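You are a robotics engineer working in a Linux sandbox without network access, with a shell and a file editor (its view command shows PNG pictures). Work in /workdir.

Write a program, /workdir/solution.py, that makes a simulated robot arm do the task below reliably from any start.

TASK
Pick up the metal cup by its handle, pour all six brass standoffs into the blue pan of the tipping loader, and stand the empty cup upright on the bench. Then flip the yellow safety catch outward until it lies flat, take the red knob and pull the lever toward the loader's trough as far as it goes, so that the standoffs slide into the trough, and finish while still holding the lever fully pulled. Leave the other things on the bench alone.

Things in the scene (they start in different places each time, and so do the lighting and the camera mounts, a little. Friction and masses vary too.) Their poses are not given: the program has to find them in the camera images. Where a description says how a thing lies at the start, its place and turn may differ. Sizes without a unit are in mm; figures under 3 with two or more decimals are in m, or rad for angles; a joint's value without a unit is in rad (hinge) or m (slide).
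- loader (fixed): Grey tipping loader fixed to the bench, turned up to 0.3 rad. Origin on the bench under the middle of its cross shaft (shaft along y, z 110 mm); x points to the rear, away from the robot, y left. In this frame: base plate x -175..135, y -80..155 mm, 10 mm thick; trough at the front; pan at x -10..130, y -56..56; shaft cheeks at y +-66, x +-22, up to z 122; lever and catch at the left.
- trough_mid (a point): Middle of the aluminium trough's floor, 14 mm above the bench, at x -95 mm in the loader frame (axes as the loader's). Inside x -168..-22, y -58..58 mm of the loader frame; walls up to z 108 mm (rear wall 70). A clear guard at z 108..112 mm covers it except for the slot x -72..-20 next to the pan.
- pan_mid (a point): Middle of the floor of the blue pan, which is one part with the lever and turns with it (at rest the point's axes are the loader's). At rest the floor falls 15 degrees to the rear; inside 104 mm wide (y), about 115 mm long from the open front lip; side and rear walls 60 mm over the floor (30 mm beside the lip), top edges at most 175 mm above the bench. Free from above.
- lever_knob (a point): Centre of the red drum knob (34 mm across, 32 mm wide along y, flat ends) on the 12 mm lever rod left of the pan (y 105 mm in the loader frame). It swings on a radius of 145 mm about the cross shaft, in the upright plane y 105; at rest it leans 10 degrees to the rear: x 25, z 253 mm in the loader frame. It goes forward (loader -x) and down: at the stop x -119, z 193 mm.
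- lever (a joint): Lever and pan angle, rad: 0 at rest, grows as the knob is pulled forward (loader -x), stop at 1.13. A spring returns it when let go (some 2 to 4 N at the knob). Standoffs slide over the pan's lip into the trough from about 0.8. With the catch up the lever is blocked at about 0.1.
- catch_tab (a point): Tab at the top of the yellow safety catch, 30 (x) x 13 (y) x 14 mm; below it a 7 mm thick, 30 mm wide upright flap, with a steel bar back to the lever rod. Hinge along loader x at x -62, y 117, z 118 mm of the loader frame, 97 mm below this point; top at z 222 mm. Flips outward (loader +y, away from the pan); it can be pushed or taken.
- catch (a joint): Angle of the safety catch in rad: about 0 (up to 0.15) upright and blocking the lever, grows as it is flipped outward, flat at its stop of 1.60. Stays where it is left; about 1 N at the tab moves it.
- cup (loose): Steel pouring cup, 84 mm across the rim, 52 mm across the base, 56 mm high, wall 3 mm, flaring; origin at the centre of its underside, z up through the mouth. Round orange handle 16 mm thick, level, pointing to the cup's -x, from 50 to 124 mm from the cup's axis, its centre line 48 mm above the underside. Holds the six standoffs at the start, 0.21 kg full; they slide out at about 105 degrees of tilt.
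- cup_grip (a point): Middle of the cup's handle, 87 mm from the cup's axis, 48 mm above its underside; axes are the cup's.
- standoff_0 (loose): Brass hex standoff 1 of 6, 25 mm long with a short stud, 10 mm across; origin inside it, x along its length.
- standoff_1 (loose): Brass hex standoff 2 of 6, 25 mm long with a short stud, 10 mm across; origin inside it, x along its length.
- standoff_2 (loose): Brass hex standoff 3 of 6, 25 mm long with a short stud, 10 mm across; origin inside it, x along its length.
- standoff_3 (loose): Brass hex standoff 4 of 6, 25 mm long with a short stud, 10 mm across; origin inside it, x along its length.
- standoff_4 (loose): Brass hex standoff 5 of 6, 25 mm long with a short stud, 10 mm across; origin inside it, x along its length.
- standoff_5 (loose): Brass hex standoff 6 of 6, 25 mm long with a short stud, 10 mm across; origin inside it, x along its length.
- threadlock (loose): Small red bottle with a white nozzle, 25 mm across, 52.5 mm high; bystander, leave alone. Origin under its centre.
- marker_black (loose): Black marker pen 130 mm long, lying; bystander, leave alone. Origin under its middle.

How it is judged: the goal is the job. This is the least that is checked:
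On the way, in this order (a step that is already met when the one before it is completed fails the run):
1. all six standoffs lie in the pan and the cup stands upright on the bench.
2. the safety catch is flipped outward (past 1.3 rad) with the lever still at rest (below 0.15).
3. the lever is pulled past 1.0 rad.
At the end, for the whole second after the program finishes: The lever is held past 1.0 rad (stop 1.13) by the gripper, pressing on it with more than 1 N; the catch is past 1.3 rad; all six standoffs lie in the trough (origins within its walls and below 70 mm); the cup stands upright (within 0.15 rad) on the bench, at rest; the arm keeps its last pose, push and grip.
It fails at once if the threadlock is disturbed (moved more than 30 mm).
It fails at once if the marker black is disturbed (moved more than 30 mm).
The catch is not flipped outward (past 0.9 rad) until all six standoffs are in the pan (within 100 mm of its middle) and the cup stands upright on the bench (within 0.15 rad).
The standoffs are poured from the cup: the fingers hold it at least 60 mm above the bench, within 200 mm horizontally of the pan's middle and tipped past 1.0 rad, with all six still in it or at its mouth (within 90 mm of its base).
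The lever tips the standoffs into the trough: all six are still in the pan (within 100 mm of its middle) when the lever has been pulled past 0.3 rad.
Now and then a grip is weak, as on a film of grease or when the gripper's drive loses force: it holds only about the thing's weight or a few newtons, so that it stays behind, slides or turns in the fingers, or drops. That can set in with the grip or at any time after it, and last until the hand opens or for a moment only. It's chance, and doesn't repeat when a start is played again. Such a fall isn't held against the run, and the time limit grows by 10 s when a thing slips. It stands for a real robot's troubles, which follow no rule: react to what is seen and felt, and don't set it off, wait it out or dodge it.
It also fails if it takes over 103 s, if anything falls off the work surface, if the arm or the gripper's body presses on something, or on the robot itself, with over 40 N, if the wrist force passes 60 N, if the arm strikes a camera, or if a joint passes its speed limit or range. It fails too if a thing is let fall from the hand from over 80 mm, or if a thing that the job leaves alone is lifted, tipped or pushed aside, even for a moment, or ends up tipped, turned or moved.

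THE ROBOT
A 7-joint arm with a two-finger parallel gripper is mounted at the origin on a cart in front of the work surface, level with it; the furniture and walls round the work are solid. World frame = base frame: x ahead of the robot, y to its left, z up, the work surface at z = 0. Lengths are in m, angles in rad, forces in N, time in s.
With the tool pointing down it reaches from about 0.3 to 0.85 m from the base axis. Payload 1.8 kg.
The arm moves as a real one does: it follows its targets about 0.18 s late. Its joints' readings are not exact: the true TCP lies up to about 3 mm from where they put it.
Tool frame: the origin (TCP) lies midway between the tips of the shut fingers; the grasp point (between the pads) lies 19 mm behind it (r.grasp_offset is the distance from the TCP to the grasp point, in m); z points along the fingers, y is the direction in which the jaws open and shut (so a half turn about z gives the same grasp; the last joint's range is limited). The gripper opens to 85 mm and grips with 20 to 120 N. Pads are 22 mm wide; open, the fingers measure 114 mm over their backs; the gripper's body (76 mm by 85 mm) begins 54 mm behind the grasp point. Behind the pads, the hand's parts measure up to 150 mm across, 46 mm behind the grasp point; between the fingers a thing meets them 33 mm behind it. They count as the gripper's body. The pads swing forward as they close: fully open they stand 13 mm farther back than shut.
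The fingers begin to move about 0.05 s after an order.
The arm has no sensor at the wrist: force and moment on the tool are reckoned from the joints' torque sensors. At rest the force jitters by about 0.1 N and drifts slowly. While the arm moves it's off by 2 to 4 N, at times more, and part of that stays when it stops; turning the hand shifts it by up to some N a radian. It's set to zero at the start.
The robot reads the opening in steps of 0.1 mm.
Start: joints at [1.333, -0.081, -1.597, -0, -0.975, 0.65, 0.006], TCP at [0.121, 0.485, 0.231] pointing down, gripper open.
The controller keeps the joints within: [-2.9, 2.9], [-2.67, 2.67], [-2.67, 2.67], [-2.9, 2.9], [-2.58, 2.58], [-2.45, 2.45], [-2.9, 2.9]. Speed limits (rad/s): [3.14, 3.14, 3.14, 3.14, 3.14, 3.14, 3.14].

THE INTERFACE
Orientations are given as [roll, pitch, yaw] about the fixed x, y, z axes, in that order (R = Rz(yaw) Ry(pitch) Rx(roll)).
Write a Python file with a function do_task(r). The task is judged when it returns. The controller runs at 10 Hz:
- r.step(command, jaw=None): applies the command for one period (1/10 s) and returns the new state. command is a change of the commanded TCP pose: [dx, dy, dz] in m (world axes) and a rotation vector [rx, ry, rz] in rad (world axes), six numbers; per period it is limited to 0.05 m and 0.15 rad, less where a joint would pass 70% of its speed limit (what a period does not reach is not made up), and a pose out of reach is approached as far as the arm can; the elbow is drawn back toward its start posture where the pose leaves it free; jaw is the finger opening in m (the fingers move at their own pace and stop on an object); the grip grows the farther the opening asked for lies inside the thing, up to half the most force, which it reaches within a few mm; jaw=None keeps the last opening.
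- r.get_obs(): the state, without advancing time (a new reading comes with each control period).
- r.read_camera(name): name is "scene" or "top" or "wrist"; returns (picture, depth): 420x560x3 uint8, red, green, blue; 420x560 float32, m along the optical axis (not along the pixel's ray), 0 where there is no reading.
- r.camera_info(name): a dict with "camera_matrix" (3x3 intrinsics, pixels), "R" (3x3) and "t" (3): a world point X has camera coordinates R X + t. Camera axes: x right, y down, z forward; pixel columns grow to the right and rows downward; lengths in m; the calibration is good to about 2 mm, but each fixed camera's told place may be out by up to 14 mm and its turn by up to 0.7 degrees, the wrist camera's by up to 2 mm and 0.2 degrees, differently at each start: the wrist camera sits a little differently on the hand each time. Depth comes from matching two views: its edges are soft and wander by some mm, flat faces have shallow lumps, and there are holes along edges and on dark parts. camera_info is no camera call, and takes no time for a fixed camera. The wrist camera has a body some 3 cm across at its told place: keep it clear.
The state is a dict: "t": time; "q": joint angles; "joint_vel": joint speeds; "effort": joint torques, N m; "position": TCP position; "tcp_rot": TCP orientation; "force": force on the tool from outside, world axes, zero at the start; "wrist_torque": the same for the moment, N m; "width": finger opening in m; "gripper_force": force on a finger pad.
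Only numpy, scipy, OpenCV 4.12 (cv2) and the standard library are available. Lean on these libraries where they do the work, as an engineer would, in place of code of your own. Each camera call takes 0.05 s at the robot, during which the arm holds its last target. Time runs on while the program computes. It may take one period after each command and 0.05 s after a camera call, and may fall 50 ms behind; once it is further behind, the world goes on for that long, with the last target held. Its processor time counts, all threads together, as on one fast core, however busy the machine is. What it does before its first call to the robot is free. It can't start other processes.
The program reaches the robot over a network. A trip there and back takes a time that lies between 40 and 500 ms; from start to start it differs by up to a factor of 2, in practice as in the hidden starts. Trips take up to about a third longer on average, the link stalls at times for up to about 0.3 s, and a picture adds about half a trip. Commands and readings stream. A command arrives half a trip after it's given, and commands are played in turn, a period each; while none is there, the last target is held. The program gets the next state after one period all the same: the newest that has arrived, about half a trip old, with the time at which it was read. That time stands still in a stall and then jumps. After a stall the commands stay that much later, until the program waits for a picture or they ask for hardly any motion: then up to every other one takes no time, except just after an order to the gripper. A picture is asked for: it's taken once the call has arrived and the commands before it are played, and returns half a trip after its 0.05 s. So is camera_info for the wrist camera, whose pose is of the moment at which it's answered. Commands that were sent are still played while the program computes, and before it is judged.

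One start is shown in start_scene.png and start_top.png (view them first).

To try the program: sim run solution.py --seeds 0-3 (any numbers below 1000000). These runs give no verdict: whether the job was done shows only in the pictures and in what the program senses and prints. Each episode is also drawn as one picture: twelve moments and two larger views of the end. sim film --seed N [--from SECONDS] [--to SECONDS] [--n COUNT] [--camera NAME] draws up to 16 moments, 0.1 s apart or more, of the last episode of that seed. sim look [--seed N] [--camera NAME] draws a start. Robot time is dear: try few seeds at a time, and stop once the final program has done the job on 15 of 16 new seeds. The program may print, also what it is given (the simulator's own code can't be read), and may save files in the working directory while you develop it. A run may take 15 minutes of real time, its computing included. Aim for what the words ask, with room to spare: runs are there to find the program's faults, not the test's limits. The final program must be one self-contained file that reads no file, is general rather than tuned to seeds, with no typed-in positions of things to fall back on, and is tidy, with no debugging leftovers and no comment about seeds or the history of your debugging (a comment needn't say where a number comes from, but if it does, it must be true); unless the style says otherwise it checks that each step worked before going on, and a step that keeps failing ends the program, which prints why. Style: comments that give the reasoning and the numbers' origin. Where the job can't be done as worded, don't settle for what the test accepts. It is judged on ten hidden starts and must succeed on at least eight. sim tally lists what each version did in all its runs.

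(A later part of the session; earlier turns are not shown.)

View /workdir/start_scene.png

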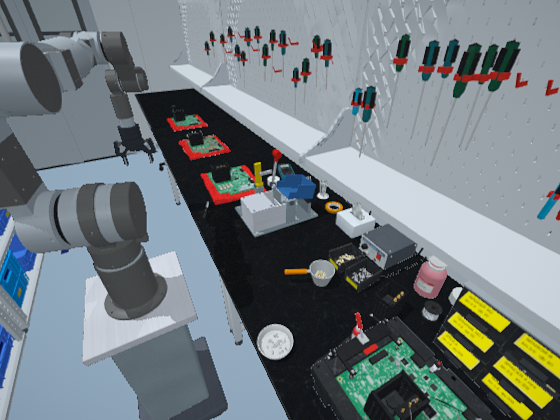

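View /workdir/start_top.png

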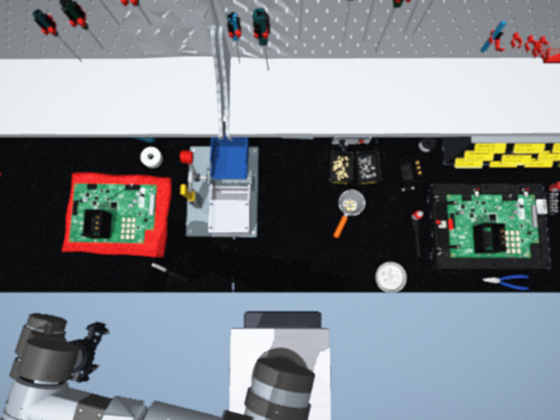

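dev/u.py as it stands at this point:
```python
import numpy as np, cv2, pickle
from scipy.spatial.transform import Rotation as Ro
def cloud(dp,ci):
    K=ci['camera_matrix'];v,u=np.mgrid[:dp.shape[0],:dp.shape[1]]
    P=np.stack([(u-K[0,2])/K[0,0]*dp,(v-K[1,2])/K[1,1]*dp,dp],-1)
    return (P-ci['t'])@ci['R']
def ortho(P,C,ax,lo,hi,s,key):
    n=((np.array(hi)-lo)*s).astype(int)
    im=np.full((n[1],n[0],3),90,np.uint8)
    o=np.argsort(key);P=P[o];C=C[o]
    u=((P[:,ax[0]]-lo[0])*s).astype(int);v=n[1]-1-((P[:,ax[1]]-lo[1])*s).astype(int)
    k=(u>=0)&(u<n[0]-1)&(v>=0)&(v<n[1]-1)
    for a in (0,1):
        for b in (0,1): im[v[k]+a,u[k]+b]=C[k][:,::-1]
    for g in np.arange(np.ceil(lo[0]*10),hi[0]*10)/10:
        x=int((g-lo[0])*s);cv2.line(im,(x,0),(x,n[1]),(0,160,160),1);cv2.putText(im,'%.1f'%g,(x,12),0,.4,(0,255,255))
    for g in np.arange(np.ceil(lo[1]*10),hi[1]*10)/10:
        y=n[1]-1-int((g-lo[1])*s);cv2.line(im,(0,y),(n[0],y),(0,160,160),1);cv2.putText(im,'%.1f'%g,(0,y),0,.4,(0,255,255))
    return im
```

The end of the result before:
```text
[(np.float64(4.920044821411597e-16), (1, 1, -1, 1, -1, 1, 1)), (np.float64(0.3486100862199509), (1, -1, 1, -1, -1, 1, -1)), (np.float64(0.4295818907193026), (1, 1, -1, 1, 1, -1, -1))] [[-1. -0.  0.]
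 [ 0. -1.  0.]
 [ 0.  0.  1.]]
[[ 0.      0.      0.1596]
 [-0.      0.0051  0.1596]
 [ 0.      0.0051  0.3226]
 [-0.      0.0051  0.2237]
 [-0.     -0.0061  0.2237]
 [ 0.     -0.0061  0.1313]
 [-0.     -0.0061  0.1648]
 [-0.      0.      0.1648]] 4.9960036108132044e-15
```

```bash
cd /workdir/dev; cat > kin.py <<'E'
import numpy as np
from scipy.spatial.transform import Rotation as Ro
AX=np.array([[0,0,1],[0,1,0],[0,-1,0],[0,0,1],[0,-1,0],[0,1,0],[0,0,1.]])
# origin of joint j in the previous link
OFF=np.array([[0,0,0],[0,0,.3192],[0,0,.3226],[0,.0153,.2237],[0,0,.2237],[0,0,.1313],[0,-.0183,.1648],[0,0,.1648]])
Q0=np.array([1.333,-0.081,-1.597,0,-0.975,0.65,0.006]);LIM=np.array([2.9,2.67,2.67,2.9,2.58,2.45,2.9])
E=np.diag([-1,-1,1.])
def rot(a,t):
    K=np.array([[0,-a[2],a[1]],[a[2],0,-a[0]],[-a[1],a[0],0]]);return np.eye(3)+np.sin(t)*K+(1-np.cos(t))*K@K
def fk(q):
    R=np.eye(3);p=np.zeros(3);ps=[];zs=[];Rs=[]
    for j in range(7):
        p=p+R@OFF[j];ps.append(p);zs.append(R@AX[j]);R=R@rot(AX[j],q[j]);Rs.append(R)
    p=p+R@OFF[7];ps=np.array(ps);zs=np.array(zs)
    return p,R@E,np.vstack([np.cross(zs,p-ps).T,zs.T]),ps,Rs
def ik(q,p,R,k=.0,it=3):
    q=q.copy()
    for i in range(it):
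        pp,RR,J,_,_=fk(q);e=np.r_[p-pp,Ro.from_matrix(R@RR.T).as_rotvec()]
        Ji=J.T@np.linalg.inv(J@J.T+1e-6*np.eye(6))
        q+=Ji@e
        if i==0:q+=k*(np.eye(7)-Ji@J)@(Q0-q)
    return q
E
python3 -c "
from u import *;from kin import *
np.set_printoptions(precision=3,suppress=True,linewidth=200)
log,pics=pickle.load(open('p2.pkl','rb'))
Q=np.array([o['q'] for o,_,_ in log])
print(max(np.linalg.norm(fk(o['q'])[0]-o['position']) for o,_,_ in log))
for i in range(0,len(Q)-4,5):
    J=fk((Q[i]+Q[i+4])/2)[2];n=np.linalg.svd(J)[2][-1];n*=np.sign(n[4]);print('%.1f'%log[i][0]['t'],n,'%.4f %.4f'%(n@(Q[i+4]-Q[i])/4,n@(Q0-Q[i+2])))
for k in [0,.01,.02,.05,.1,.2,.5,1]:
    q=Q[5];e=[]
    for o,_,_ in log[5:]:
        q=ik(q,o['position'],Ro.from_euler('xyz',o['tcp_rot']).as_matrix(),k);e.append(abs(q-o['q']).max())
    print(k,np.mean(e),np.max(e))
"
```

```text
0.00017931483914861713
1.0 [ 0.    -0.206 -0.301 -0.     0.704  0.609  0.   ] 0.0000 -0.0013
1.5 [-0.    -0.209 -0.305  0.     0.704  0.607 -0.   ] -0.0001 -0.0005
2.0 [-0.001 -0.211 -0.315  0.     0.704  0.6   -0.   ] -0.0001 0.0009
2.5 [-0.001 -0.212 -0.322  0.     0.705  0.595  0.   ] 0.0001 0.0023
3.0 [-0.001 -0.212 -0.323  0.     0.705  0.594  0.   ] 0.0001 0.0022
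3.5 [-0.002 -0.213 -0.319  0.001  0.704  0.597  0.   ] -0.0000 0.0002
4.0 [-0.005 -0.218 -0.309  0.002  0.699  0.607 -0.001] -0.0000 -0.0047
4.5 [-0.01  -0.222 -0.3    0.003  0.694  0.616 -0.003] -0.0003 -0.0089
5.0 [-0.014 -0.224 -0.295  0.004  0.692  0.62  -0.005] 0.0001 -0.0066
5.5 [-0.016 -0.222 -0.293  0.005  0.693  0.62  -0.006] 0.0001 -0.0109
6.0 [-0.016 -0.221 -0.293  0.005  0.693  0.62  -0.006] 0.0001 -0.0109
7.0 [-0.018 -0.223 -0.29   0.006  0.692  0.622 -0.008] 0.0001 -0.0114
7.5 [-0.031 -0.235 -0.276  0.012  0.681  0.635 -0.02 ] 0.0008 -0.0222
8.0 [-0.057 -0.263 -0.259  0.03   0.661  0.648 -0.054] -0.0005 -0.0335
8.5 [-0.073 -0.281 -0.252  0.044  0.648  0.651 -0.078] -0.0015 -0.0312
9.0 [-0.073 -0.284 -0.251  0.045  0.646  0.652 -0.079] -0.0008 -0.0270
10.0 [-0.025 -0.31  -0.258  0.019  0.621  0.671 -0.03 ] -0.0004 -0.0236
10.5 [ 0.113 -0.344 -0.24  -0.067  0.61   0.642  0.148] -0.0067 0.2085
11.0 [ 0.127 -0.35  -0.224 -0.021  0.635  0.613  0.176] -0.0097 0.2633
11.5 [ 0.116 -0.349 -0.222 -0.005  0.638  0.616  0.17 ] -0.0143 0.2658
12.6 [ 0.107 -0.343 -0.223 -0.007  0.638  0.623  0.16 ] -0.0076 0.2925
13.1 [ 0.1   -0.311 -0.231 -0.019  0.649  0.634  0.127] -0.0045 0.2996
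13.6 [ 0.077 -0.271 -0.249 -0.021  0.664  0.642  0.078] -0.0020 0.2262
14.1 [ 0.045 -0.239 -0.267 -0.01   0.679  0.639  0.034] -0.0004 0.1291
14.6 [ 0.023 -0.221 -0.277 -0.004  0.69   0.631  0.013] 0.0015 0.0663
15.1 [ 0.017 -0.216 -0.28  -0.002  0.693  0.628  0.009] 0.0005 0.0470
16.1 [ 0.015 -0.216 -0.279 -0.002  0.693  0.628  0.008] -0.0001 0.0413
16.6 [-0.001 -0.225 -0.275  0.     0.685  0.635 -0.001] 0.0006 0.0050
17.1 [-0.045 -0.246 -0.263  0.018  0.672  0.644 -0.042] 0.0006 -0.0832
17.6 [-0.11  -0.279 -0.233  0.05   0.662  0.632 -0.126] -0.0031 -0.1766
18.1 [-0.139 -0.306 -0.214  0.056  0.658  0.613 -0.174] -0.0039 -0.1959
18.6 [-0.14  -0.314 -0.211  0.053  0.656  0.61  -0.18 ] -0.0044 -0.1766
20.0 [-0.125 -0.297 -0.22   0.049  0.66   0.622 -0.152] -0.0025 -0.1499
20.5 [-0.086 -0.26  -0.246  0.034  0.67   0.638 -0.084] -0.0016 -0.1026
21.0 [-0.037 -0.234 -0.272  0.014  0.682  0.636 -0.027] -0.0008 -0.0388
21.5 [-0.005 -0.221 -0.282  0.002  0.69   0.629 -0.003] 0.0014 0.0042
22.0 [ 0.003 -0.218 -0.284 -0.001  0.692  0.626  0.001] 0.0006 0.0081
23.0 [ 0.012 -0.217 -0.284 -0.004  0.693  0.626  0.006] 0.0005 0.0203
23.5 [ 0.05  -0.216 -0.278 -0.015  0.697  0.622  0.024] -0.0005 0.0838
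24.0 [ 0.077 -0.22  -0.259 -0.006  0.702  0.621  0.03 ] -0.0016 0.1387
24.5 [ 0.078 -0.227 -0.244  0.012  0.7    0.626  0.03 ] -0.0022 0.1348
25.0 [ 0.076 -0.232 -0.24   0.02   0.697  0.629  0.032] -0.0018 0.1306
25.5 [ 0.074 -0.233 -0.24   0.02   0.696  0.629  0.031] -0.0031 0.1398
26.7 [ 0.07  -0.228 -0.251  0.014  0.698  0.627  0.019] -0.0016 0.1385
27.2 [ 0.061 -0.218 -0.283 -0.003  0.702  0.613 -0.008] -0.0005 0.1258
27.7 [ 0.05  -0.215 -0.321 -0.017  0.706  0.591 -0.025] 0.0009 0.1153
28.2 [ 0.041 -0.215 -0.346 -0.021  0.708  0.574 -0.028] 0.0030 0.1043
0 0.0845797477086822 0.18033352459661456
0.01 0.06666503218019651 0.14961253465347835
0.02 0.05693200861141459 0.1778566986447836
0.05 0.05822444062889988 0.2509100657100355
0.1 0.07336675616644527 0.3416272563530295
0.2 0.0841655487469908 0.45111446248753084
0.5 0.09262890542067492 0.5554627661737563
1 0.09487513633633332 0.5706984955293112
```

```bash
cd /workdir/dev; python3 -c "
from u import *;from kin import *
np.set_printoptions(precision=3,suppress=True,linewidth=200)
log,pics=pickle.load(open('p2.pkl','rb'))
Q=np.array([o['q'] for o,_,_ in log])
X=[];y=[]
for i in range(0,len(Q)-1):
    m=(Q[i]+Q[i+1])/2;J=fk(m)[2];n=np.linalg.svd(J)[2][-1];n*=np.sign(n[4]);X.append(n*(Q0-m));y.append(n@(Q[i+1]-Q[i]))
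X=np.array(X);y=np.array(y);w=np.linalg.lstsq(X,y,rcond=None)[0];print(w,np.std(y),np.std(y-X@w))
def ik2(q,p,R,W,it=3):
    q=q.copy()
    for i in range(it):
        pp,RR,J,_,_=fk(q);e=np.r_[p-pp,Ro.from_matrix(R@RR.T).as_rotvec()]
        Ji=J.T@np.linalg.inv(J@J.T+1e-6*np.eye(6))
        q+=Ji@e
        if i==0:q+=(np.eye(7)-Ji@J)@(W*(Q0-q))
    return q
for W in [w]+[k*np.array(m) for k in (.02,.05,.1,.3) for m in ([0,1,1,1,1,1,0],[0,1,1,1,1,1,1],[1,1,1,1,1,1,0],[0,0,0,0,1,0,0])]:
    q=Q[5];e=[]
    for o,_,_ in log[5:]:
        q=ik2(q,o['position'],Ro.from_euler('xyz',o['tcp_rot']).as_matrix(),W);e.append(abs(q-o['q']).max())
    print(W,np.mean(e),np.max(e))
"
```

```text
[-0.005  0.046  0.043  0.014  0.042  0.042  0.013] 0.0036100214153078456 0.0021823827690018384
[-0.005  0.046  0.043  0.014  0.042  0.042  0.013] 0.00938667529136071 0.03343949775554633
[0.   0.02 0.02 0.02 0.02 0.02 0.  ] 0.015472392707091174 0.04186681452468255
[0.   0.02 0.02 0.02 0.02 0.02 0.02] 0.03503957699970391 0.10115949575890859
[0.02 0.02 0.02 0.02 0.02 0.02 0.  ] 0.03611102679677316 0.11239737927632787
[0.   0.   0.   0.   0.02 0.   0.  ] 0.09352852299588016 0.18366513008168395
[0.   0.05 0.05 0.05 0.05 0.05 0.  ] 0.005736975967509053 0.03081458101029444
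[0.   0.05 0.05 0.05 0.05 0.05 0.05] 0.01704957574627703 0.08316564928411685
[0.05 0.05 0.05 0.05 0.05 0.05 0.  ] 0.03961039645938674 0.11847503973824713
[0.   0.   0.   0.   0.05 0.   0.  ] 0.08513654496755227 0.2215185779083242
[0.  0.1 0.1 0.1 0.1 0.1 0. ] 0.013890135462708671 0.08772451804933046
[0.  0.1 0.1 0.1 0.1 0.1 0.1] 0.011325265565218732 0.06633463071988666
[0.1 0.1 0.1 0.1 0.1 0.1 0. ] 0.04909235696754609 0.13068521974910374
[0.  0.  0.  0.  0.1 0.  0. ] 0.07767575420973416 0.23580071393198032
[0.  0.3 0.3 0.3 0.3 0.3 0. ] 0.022243613887805828 0.1683667301462317
[0.  0.3 0.3 0.3 0.3 0.3 0.3] 0.010656898407800765 0.05728414874731613
[0.3 0.3 0.3 0.3 0.3 0.3 0. ] 0.05546254416953744 0.15071611280753794
[0.  0.  0.  0.  0.3 0.  0. ] 0.0774436389914038 0.227815831033651
```

```bash
cd /workdir/dev; python3 -c "
from u import *
log,pics=pickle.load(open('p2.pkl','rb'))
Ps=[];Cs=[]
for n,(im,dp),ci,o in pics:
    if n!='wrist':continue
    k=dp>.17;Ps.append(cloud(dp,ci)[k]);Cs.append(im[k])
    R=Ro.from_euler('xyz',o['tcp_rot']).as_matrix();print(R.T@(-ci['R'].T@ci['t']-o['position']))
P=np.vstack(Ps);C=np.vstack(Cs)
k=(abs(P[:,1]-.1)<.2)
a=ortho(P[k],C[k],(0,2),(.4,-.02),(.9,.35),2000,-P[k,1])
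k=(P[:,2]<.28)&(P[:,0]<.8)
b=ortho(P[k],C[k],(1,0),(-.2,.4),(.3,.8),2000,P[k,2])
k=(abs(P[:,0]-.58)<.12)
c=ortho(P[k],C[k],(1,2),(-.2,-.02),(.3,.35),2000,-P[k,0])
def pad(i):
    z=np.zeros((800,1000,3),np.uint8);z[:i.shape[0],:i.shape[1]]=i[:800,:1000];return z
w=[p[1][0] for p in pics if p[0]=='wrist']
cv2.imwrite('d.png',np.vstack([np.hstack([pad(a),pad(b)]),np.hstack([pad(c),pad(cv2.resize(w[1][:320,130:530,::-1],None,fx=2.5,fy=2.5))])]))
"
```

View /workdir/dev/d.png

```text
[ 0.07594594 -0.02326095 -0.14317219]
[ 0.07594279 -0.02325443 -0.14317491]
[ 0.07595927 -0.02324837 -0.14317765]
[ 0.07596898 -0.02326085 -0.14319223]
[ 0.0759599  -0.02325145 -0.1431841 ]
[ 0.07594931 -0.02324193 -0.14317535]
[ 0.07595379 -0.02323913 -0.14317591]
[ 0.07595053 -0.02324364 -0.14319854]
```

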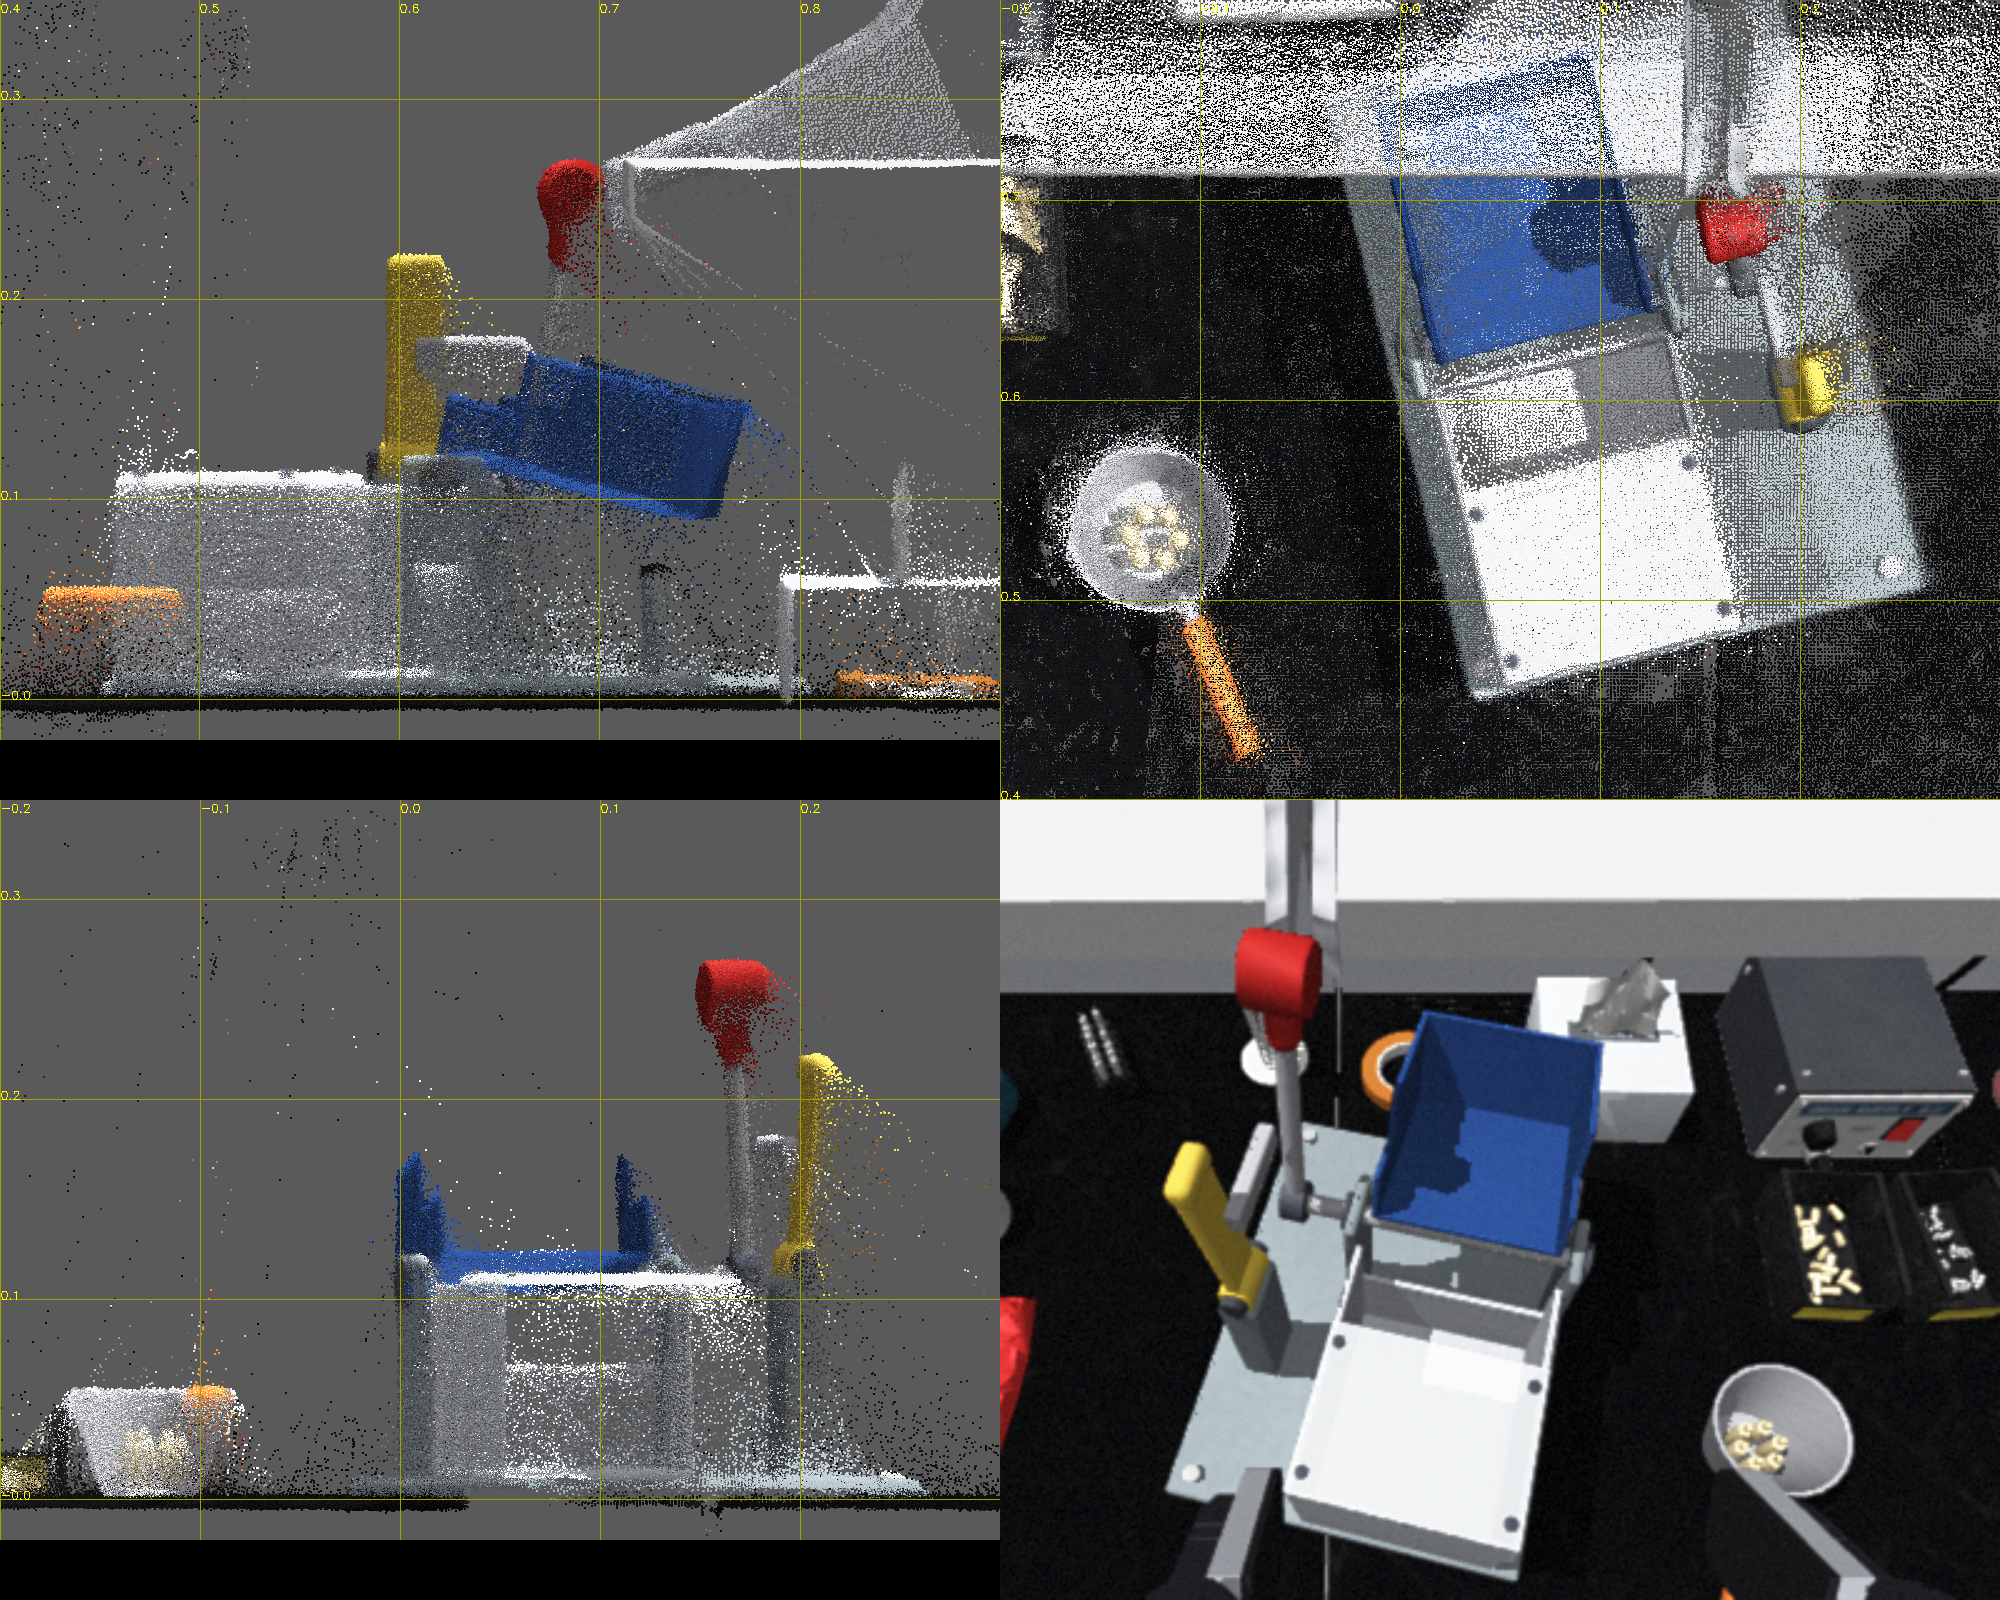

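```bash
cd /workdir/dev; sed -i 's/np.ceil(lo\[0\]\*10),hi\[0\]\*10)\/10/np.ceil(lo[0]*G),hi[0]*G)\/G/; s/np.ceil(lo\[1\]\*10),hi\[1\]\*10)\/10/np.ceil(lo[1]*G),hi[1]*G)\/G/; s/s,key):/s,key,G=10):/; s/%.1f/%.2f/g' u.py; python3 -c "
from u import *
log,pics=pickle.load(open('p2.pkl','rb'))
Ps=[];Cs=[];H=[]
for n,(im,dp),ci,o in pics:
    R=Ro.from_euler('xyz',o['tcp_rot']).as_matrix()
    if n!='wrist':continue
    k=dp>.17;Ps.append(cloud(dp,ci)[k]);Cs.append(im[k])
    k=(dp>0)&(dp<.18);H.append(((cloud(dp,ci)[k]-o['position'])@R,np.clip(im[k].astype(int)*3,0,255).astype(np.uint8)))
P=np.vstack(Ps);C=np.vstack(Cs)
L=(P-[.640,.073,0])@Ro.from_euler('z',-.246).as_matrix()
k=(L[:,1]>-.07)&(L[:,1]<.14)&(P[:,0]<.79)&(P[:,2]<.275)
a=ortho(L[k],C[k],(0,2),(-.12,.05),(.16,.28),3500,-L[k,1],50)
k=(P[:,2]<.225)&(P[:,0]<.8)|(P[:,0]<.70)
b=ortho(L[k],C[k],(0,1),(-.12,-.08),(.16,.15),3500,L[k,2],50)
def pad(i):
    z=np.zeros((810,990,3),np.uint8);z[:i.shape[0],:i.shape[1]]=i[:810,:990];return z
h,c=H[4];h2,c2=H[0]
cv2.imwrite('d.png',np.vstack([np.hstack([pad(a),pad(b)]),np.hstack([pad(ortho(h,c,(1,2),(-.09,-.14),(.09,.01),3500,h[:,0],50)),pad(ortho(h,c,(0,2),(-.06,-.14),(.09,.01),3500,-h[:,1],50))])]))
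"
```

View /workdir/dev/d.png

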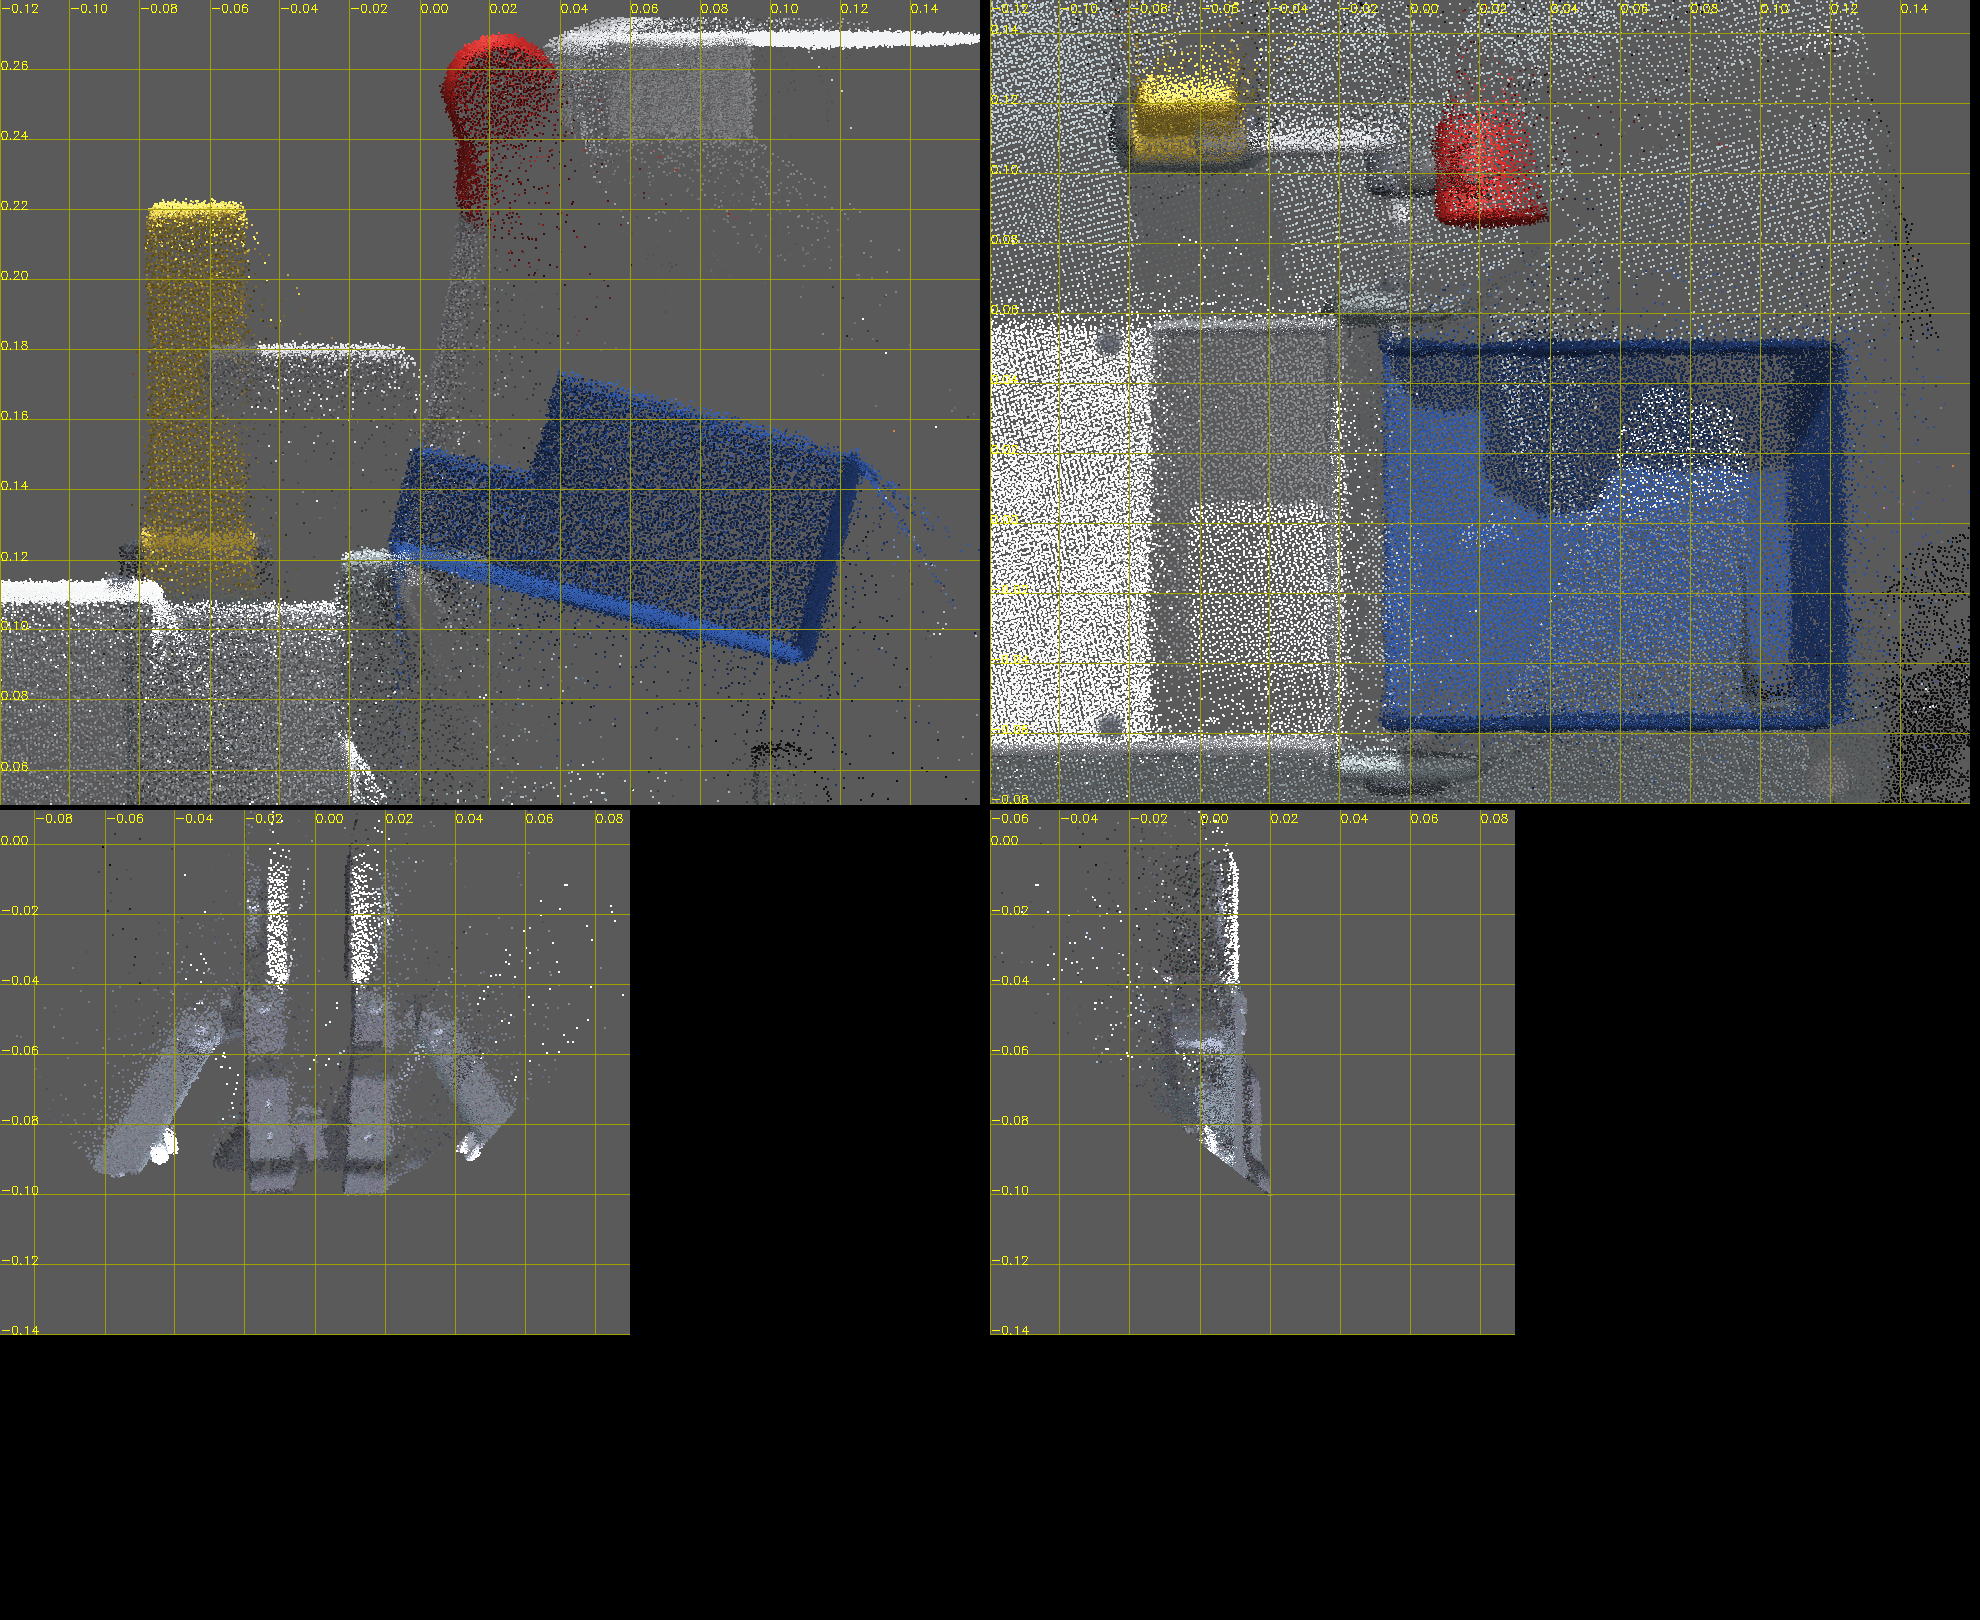

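```bash
cd /workdir; for s in 0 $(seq 9 59); do sim look --seed $s --camera top >/dev/null; done; cd dev; cat > rng.py <<'E'
from u import *
d=pickle.load(open('p0_2.pkl','rb'));(ref,_),ci=d['top']
g=lambda i:cv2.GaussianBlur(cv2.cvtColor(i,cv2.COLOR_RGB2GRAY),(0,0),1).astype(np.float32)
def at(uv,z):
    ray=ci['R'].T@np.linalg.inv(ci['camera_matrix'])@np.r_[uv,1];c=-ci['R'].T@ci['t'];return c+ray*(z-c[2])/ray[2]
sift=cv2.SIFT_create();m0=np.zeros((420,560),np.uint8);m0[135:300,:150]=255;m0[135:300,385:]=255
k0,d0=sift.detectAndCompute(ref,m0)
out=[]
for s in range(60):
    im=cv2.imread(f'../pics/look_{s}.png')[...,::-1].copy()
    k,dd=sift.detectAndCompute(im,None);mm=cv2.BFMatcher(crossCheck=True).match(dd,d0)
    A,_=cv2.estimateAffinePartial2D(np.float32([k[m.queryIdx].pt for m in mm]),np.float32([k0[m.trainIdx].pt for m in mm]),ransacReprojThreshold=2)
    im=cv2.warpAffine(im,A,(560,420));h=cv2.cvtColor(im,cv2.COLOR_RGB2HSV);H,S,V=[h[...,i].astype(int) for i in range(3)]
    def blob(m,x0,x1,y0=135):
        m=m.copy();m[:y0]=0;m[285:]=0;m[:,:x0]=0;m[:,x1:]=0
        n,l,st,c=cv2.connectedComponentsWithStats(m.astype(np.uint8));i=1+np.argmax(st[1:,4]);return np.argwhere(l==i)[:,::-1]
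    b=blob((H>100)&(H<118)&(S>150)&(V>70),150,330);y=blob((H>20)&(H<32)&(S>150)&(V>150),140,270);o=blob((H>7)&(H<19)&(S>150)&(V>150),270,420,185)
    B=np.array([at(p,.125) for p in b])[:,:2];(c,sz,a)=cv2.minAreaRect(B.astype(np.float32)*1000);a=np.radians((a+45)%90-45)
    R=np.array([[np.cos(a),-np.sin(a)],[np.sin(a),np.cos(a)]]);Bl=B@R;org=R@[Bl[:,0].min()+.006,(Bl[:,1].min()+Bl[:,1].max())/2]
    O=np.array([at(p,.05) for p in o])[:,:2];v=np.linalg.svd(O-O.mean(0))[2][0];v*=np.sign(v[0]);cup=O.mean(0)+.087*v
    out.append([s,*org,a,*cup,np.arctan2(v[1],v[0])])
out=np.array(out);np.set_printoptions(precision=3,suppress=True);print(out,out.min(0),out.max(0));np.save('rng.npy',out)
E
python3 rng.py
```

```text
[ WARN:0@0.243] global loadsave.cpp:275 findDecoder imread_('../pics/look_0.png'): can't open/read file: check file path/integrity
Traceback (most recent call last):
  File "/workdir/dev/rng.py", line 10, in <module>
    im=cv2.imread(f'../pics/look_{s}.png')[...,::-1].copy()
       ~~~~~~~~~~~~~~~~~~~~~~~~~~~~~~~~~~~^^^^^^^^^^
TypeError: 'NoneType' object is not subscriptable
```

```bash
cd /workdir; ls pics; sim look --seed 0 --camera top; ls pics
```

```text
film_4_2.png
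look_1.png
look_10.png
look_11.png
look_12.png
look_13.png
look_14.png
look_15.png
look_16.png
look_17.png
look_18.png
look_19.png
look_2.png
look_20.png
look_21.png
look_22.png
look_23.png
look_24.png
look_25.png
look_26.png
look_27.png
look_28.png
look_29.png
look_3.png
look_30.png
look_31.png
look_32.png
look_33.png
look_34.png
look_35.png
look_36.png
look_37.png
look_38.png
look_39.png
look_4.png
look_40.png
look_41.png
look_42.png
look_43.png
look_44.png
look_45.png
look_46.png
look_47.png
look_48.png
look_49.png
look_5.png
look_50.png
look_51.png
look_52.png
look_53.png
look_54.png
look_55.png
look_56.png
look_57.png
look_58.png
look_59.png
look_6.png
look_60.png
look_7.png
look_8.png
look_9.png
picture: /workdir/pics/look_61.png
film_4_2.png
look_1.png
look_10.png
look_11.png
look_12.png
look_13.png
look_14.png
look_15.png
look_16.png
look_17.png
look_18.png
look_19.png
look_2.png
look_20.png
look_21.png
look_22.png
look_23.png
look_24.png
look_25.png
look_26.png
look_27.png
look_28.png
look_29.png
look_3.png
look_30.png
look_31.png
look_32.png
look_33.png
look_34.png
look_35.png
look_36.png
look_37.png
look_38.png
look_39.png
look_4.png
look_40.png
look_41.png
look_42.png
look_43.png
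look_44.png
look_45.png
look_46.png
look_47.png
look_48.png
look_49.png
look_5.png
look_50.png
look_51.png
look_52.png
look_53.png
look_54.png
look_55.png
look_56.png
look_57.png
look_58.png
look_59.png
look_6.png
look_60.png
look_61.png
look_7.png
look_8.png
look_9.png
```

```bash
cd /workdir/dev; sed -i "s|look_{s}.png|look_{9 if s==0 else s if s<9 else s+1}.png|" rng.py; python3 rng.py
```

```text
[[ 0.     0.554  0.078  0.299  0.481 -0.195 -0.412]
 [ 1.     0.594  0.189  0.27   0.558 -0.33  -0.145]
 [ 2.     0.651  0.073 -0.257  0.548 -0.121 -0.428]
 [ 3.     0.619  0.161  0.04   0.563 -0.192 -0.441]
 [ 4.     0.594  0.033 -0.259  0.553 -0.353 -0.517]
 [ 5.     0.667  0.131 -0.034  0.49  -0.249  0.298]
 [ 6.     0.492  0.176 -0.077  0.554 -0.278 -0.235]
 [ 7.     0.562  0.085 -0.147  0.496 -0.341 -0.015]
 [ 8.     0.637  0.111  0.253  0.529 -0.269 -0.505]
 [ 9.     0.642  0.105  0.115  0.501 -0.22   0.194]
 [10.     0.573  0.144 -0.196  0.536 -0.316  0.066]
 [11.     0.527  0.105 -0.283  0.445 -0.314 -1.016]
 [12.     0.545  0.042 -0.032  0.561 -0.357 -0.342]
 [13.     0.636  0.16  -0.145  0.567 -0.194 -0.917]
 [14.     0.637  0.109 -0.022  0.543 -0.141 -0.702]
 [15.     0.538  0.112 -0.279  0.517 -0.333 -0.468]
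 [16.     0.603  0.168 -0.1    0.441 -0.238  0.124]
 [17.     0.538  0.024 -0.266  0.476 -0.33  -0.841]
 [18.     0.633  0.083 -0.238  0.513 -0.275 -0.117]
 [19.     0.589  0.105 -0.269  0.518 -0.315 -0.135]
 [20.     0.526 -0.01   0.002  0.575 -0.299  0.135]
 [21.     0.573  0.081  0.07   0.463 -0.299 -0.717]
 [22.     0.605  0.082  0.09   0.559 -0.15  -0.082]
 [23.     0.633  0.068  0.073  0.502 -0.121  0.502]
 [24.     0.607  0.107 -0.2    0.464 -0.26  -0.054]
 [25.     0.613  0.109 -0.092  0.575 -0.3    0.097]
 [26.     0.546  0.011  0.141  0.479 -0.361 -0.611]
 [27.     0.544  0.053  0.046  0.544 -0.238  0.433]
 [28.     0.615  0.104 -0.221  0.482 -0.35  -1.017]
 [29.     0.557  0.003 -0.21   0.526 -0.257  0.128]
 [30.     0.557  0.018  0.052  0.526 -0.279 -0.495]
 [31.     0.562  0.079 -0.165  0.476 -0.224  0.372]
 [32.     0.563  0.121 -0.097  0.515 -0.117  0.218]
 [33.     0.551  0.182 -0.258  0.469 -0.331 -0.77 ]
 [34.     0.543  0.1   -0.308  0.472 -0.212 -0.613]
 [35.     0.524  0.087 -0.116  0.526 -0.35  -0.36 ]
 [36.     0.555  0.147 -0.032  0.526 -0.293 -0.089]
 [37.     0.57   0.15   0.246  0.477 -0.24  -0.184]
 [38.     0.528  0.189  0.153  0.503 -0.25  -0.301]
 [39.     0.633  0.089 -0.111  0.506 -0.162 -0.59 ]
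 [40.     0.565  0.071 -0.153  0.487 -0.266 -0.304]
 [41.     0.629  0.172 -0.212  0.427 -0.301 -0.027]
 [42.     0.631  0.18   0.153  0.429 -0.282 -0.883]
 [43.     0.553 -0.074  0.192  0.533 -0.343 -0.739]
 [44.     0.533  0.118  0.295  0.594 -0.101 -0.335]
 [45.     0.587  0.04   0.163  0.45  -0.305 -0.262]
 [46.     0.617 -0.038  0.077  0.497 -0.292  0.101]
 [47.     0.594  0.063 -0.237  0.468 -0.269 -0.087]
 [48.     0.607  0.172  0.283  0.501 -0.366 -0.551]
 [49.     0.582  0.125  0.087  0.511 -0.369  0.493]
 [50.     0.621  0.047  0.221  0.464 -0.327 -0.105]
 [51.     0.612  0.039 -0.171  0.512 -0.416 -0.141]
 [52.     0.653  0.054 -0.235  0.54  -0.196  0.023]
 [53.     0.645  0.167  0.204  0.559 -0.199  0.062]
 [54.     0.615  0.069  0.043  0.453 -0.311 -0.496]
 [55.     0.623  0.093 -0.142  0.497 -0.305  0.158]
 [56.     0.628  0.117 -0.074  0.454 -0.243  0.175]
 [57.     0.561  0.146 -0.1    0.458 -0.3   -0.226]
 [58.     0.642  0.083 -0.162  0.493 -0.203 -0.318]
 [59.     0.631  0.116 -0.215  0.498 -0.279 -0.555]] [ 0.     0.492 -0.074 -0.308  0.427 -0.416 -1.017] [59.     0.667  0.189  0.299  0.594 -0.101  0.502]
```

```bash
cd /workdir/dev; python3 -c "
from u import *;from kin import *
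log,pics=pickle.load(open('p2.pkl','rb'))
A={j:[] for j in range(7)}
for n,(im,dp),ci,o in pics:
    if n=='wrist':continue
    g=cv2.morphologyEx(dp,cv2.MORPH_GRADIENT,np.ones((5,5)));k=(dp>0)&(g<.04)
    P=cloud(dp,ci)[k];C=im[k];k=((P[:,2]>.29)&(P[:,0]<.68)&(P[:,0]>-.45))|((P[:,2]>0.02)&(abs(P[:,0])<.25));P=P[k];C=C[k]
    p,R,J,ps,Rs=fk(o['q'])
    for j in range(7):A[j].append(((P-ps[j])@Rs[j],C))
rows=[]
for ax,o in (((1,2),0),((0,2),1)):
  row=[]
  for j in (0,1,3,4,5):
    P=np.vstack([a for a,b in A[j]]);C=np.vstack([b for a,b in A[j]]);k=abs(P[:,o])<(.04 if o==0 else .2)
    z0={0:-.05,1:-.15,3:-.32,4:-.2,5:-.2}[j]
    row.append(ortho(P[k],np.clip(C[k].astype(int)*2+60,0,255).astype(np.uint8),ax,(-.2,z0),(.25,z0+.6),900,P[k,o])[:539,:404])
  rows.append(np.hstack(row))
cv2.imwrite('d.png',np.vstack(rows))
"
```

View /workdir/dev/d.png

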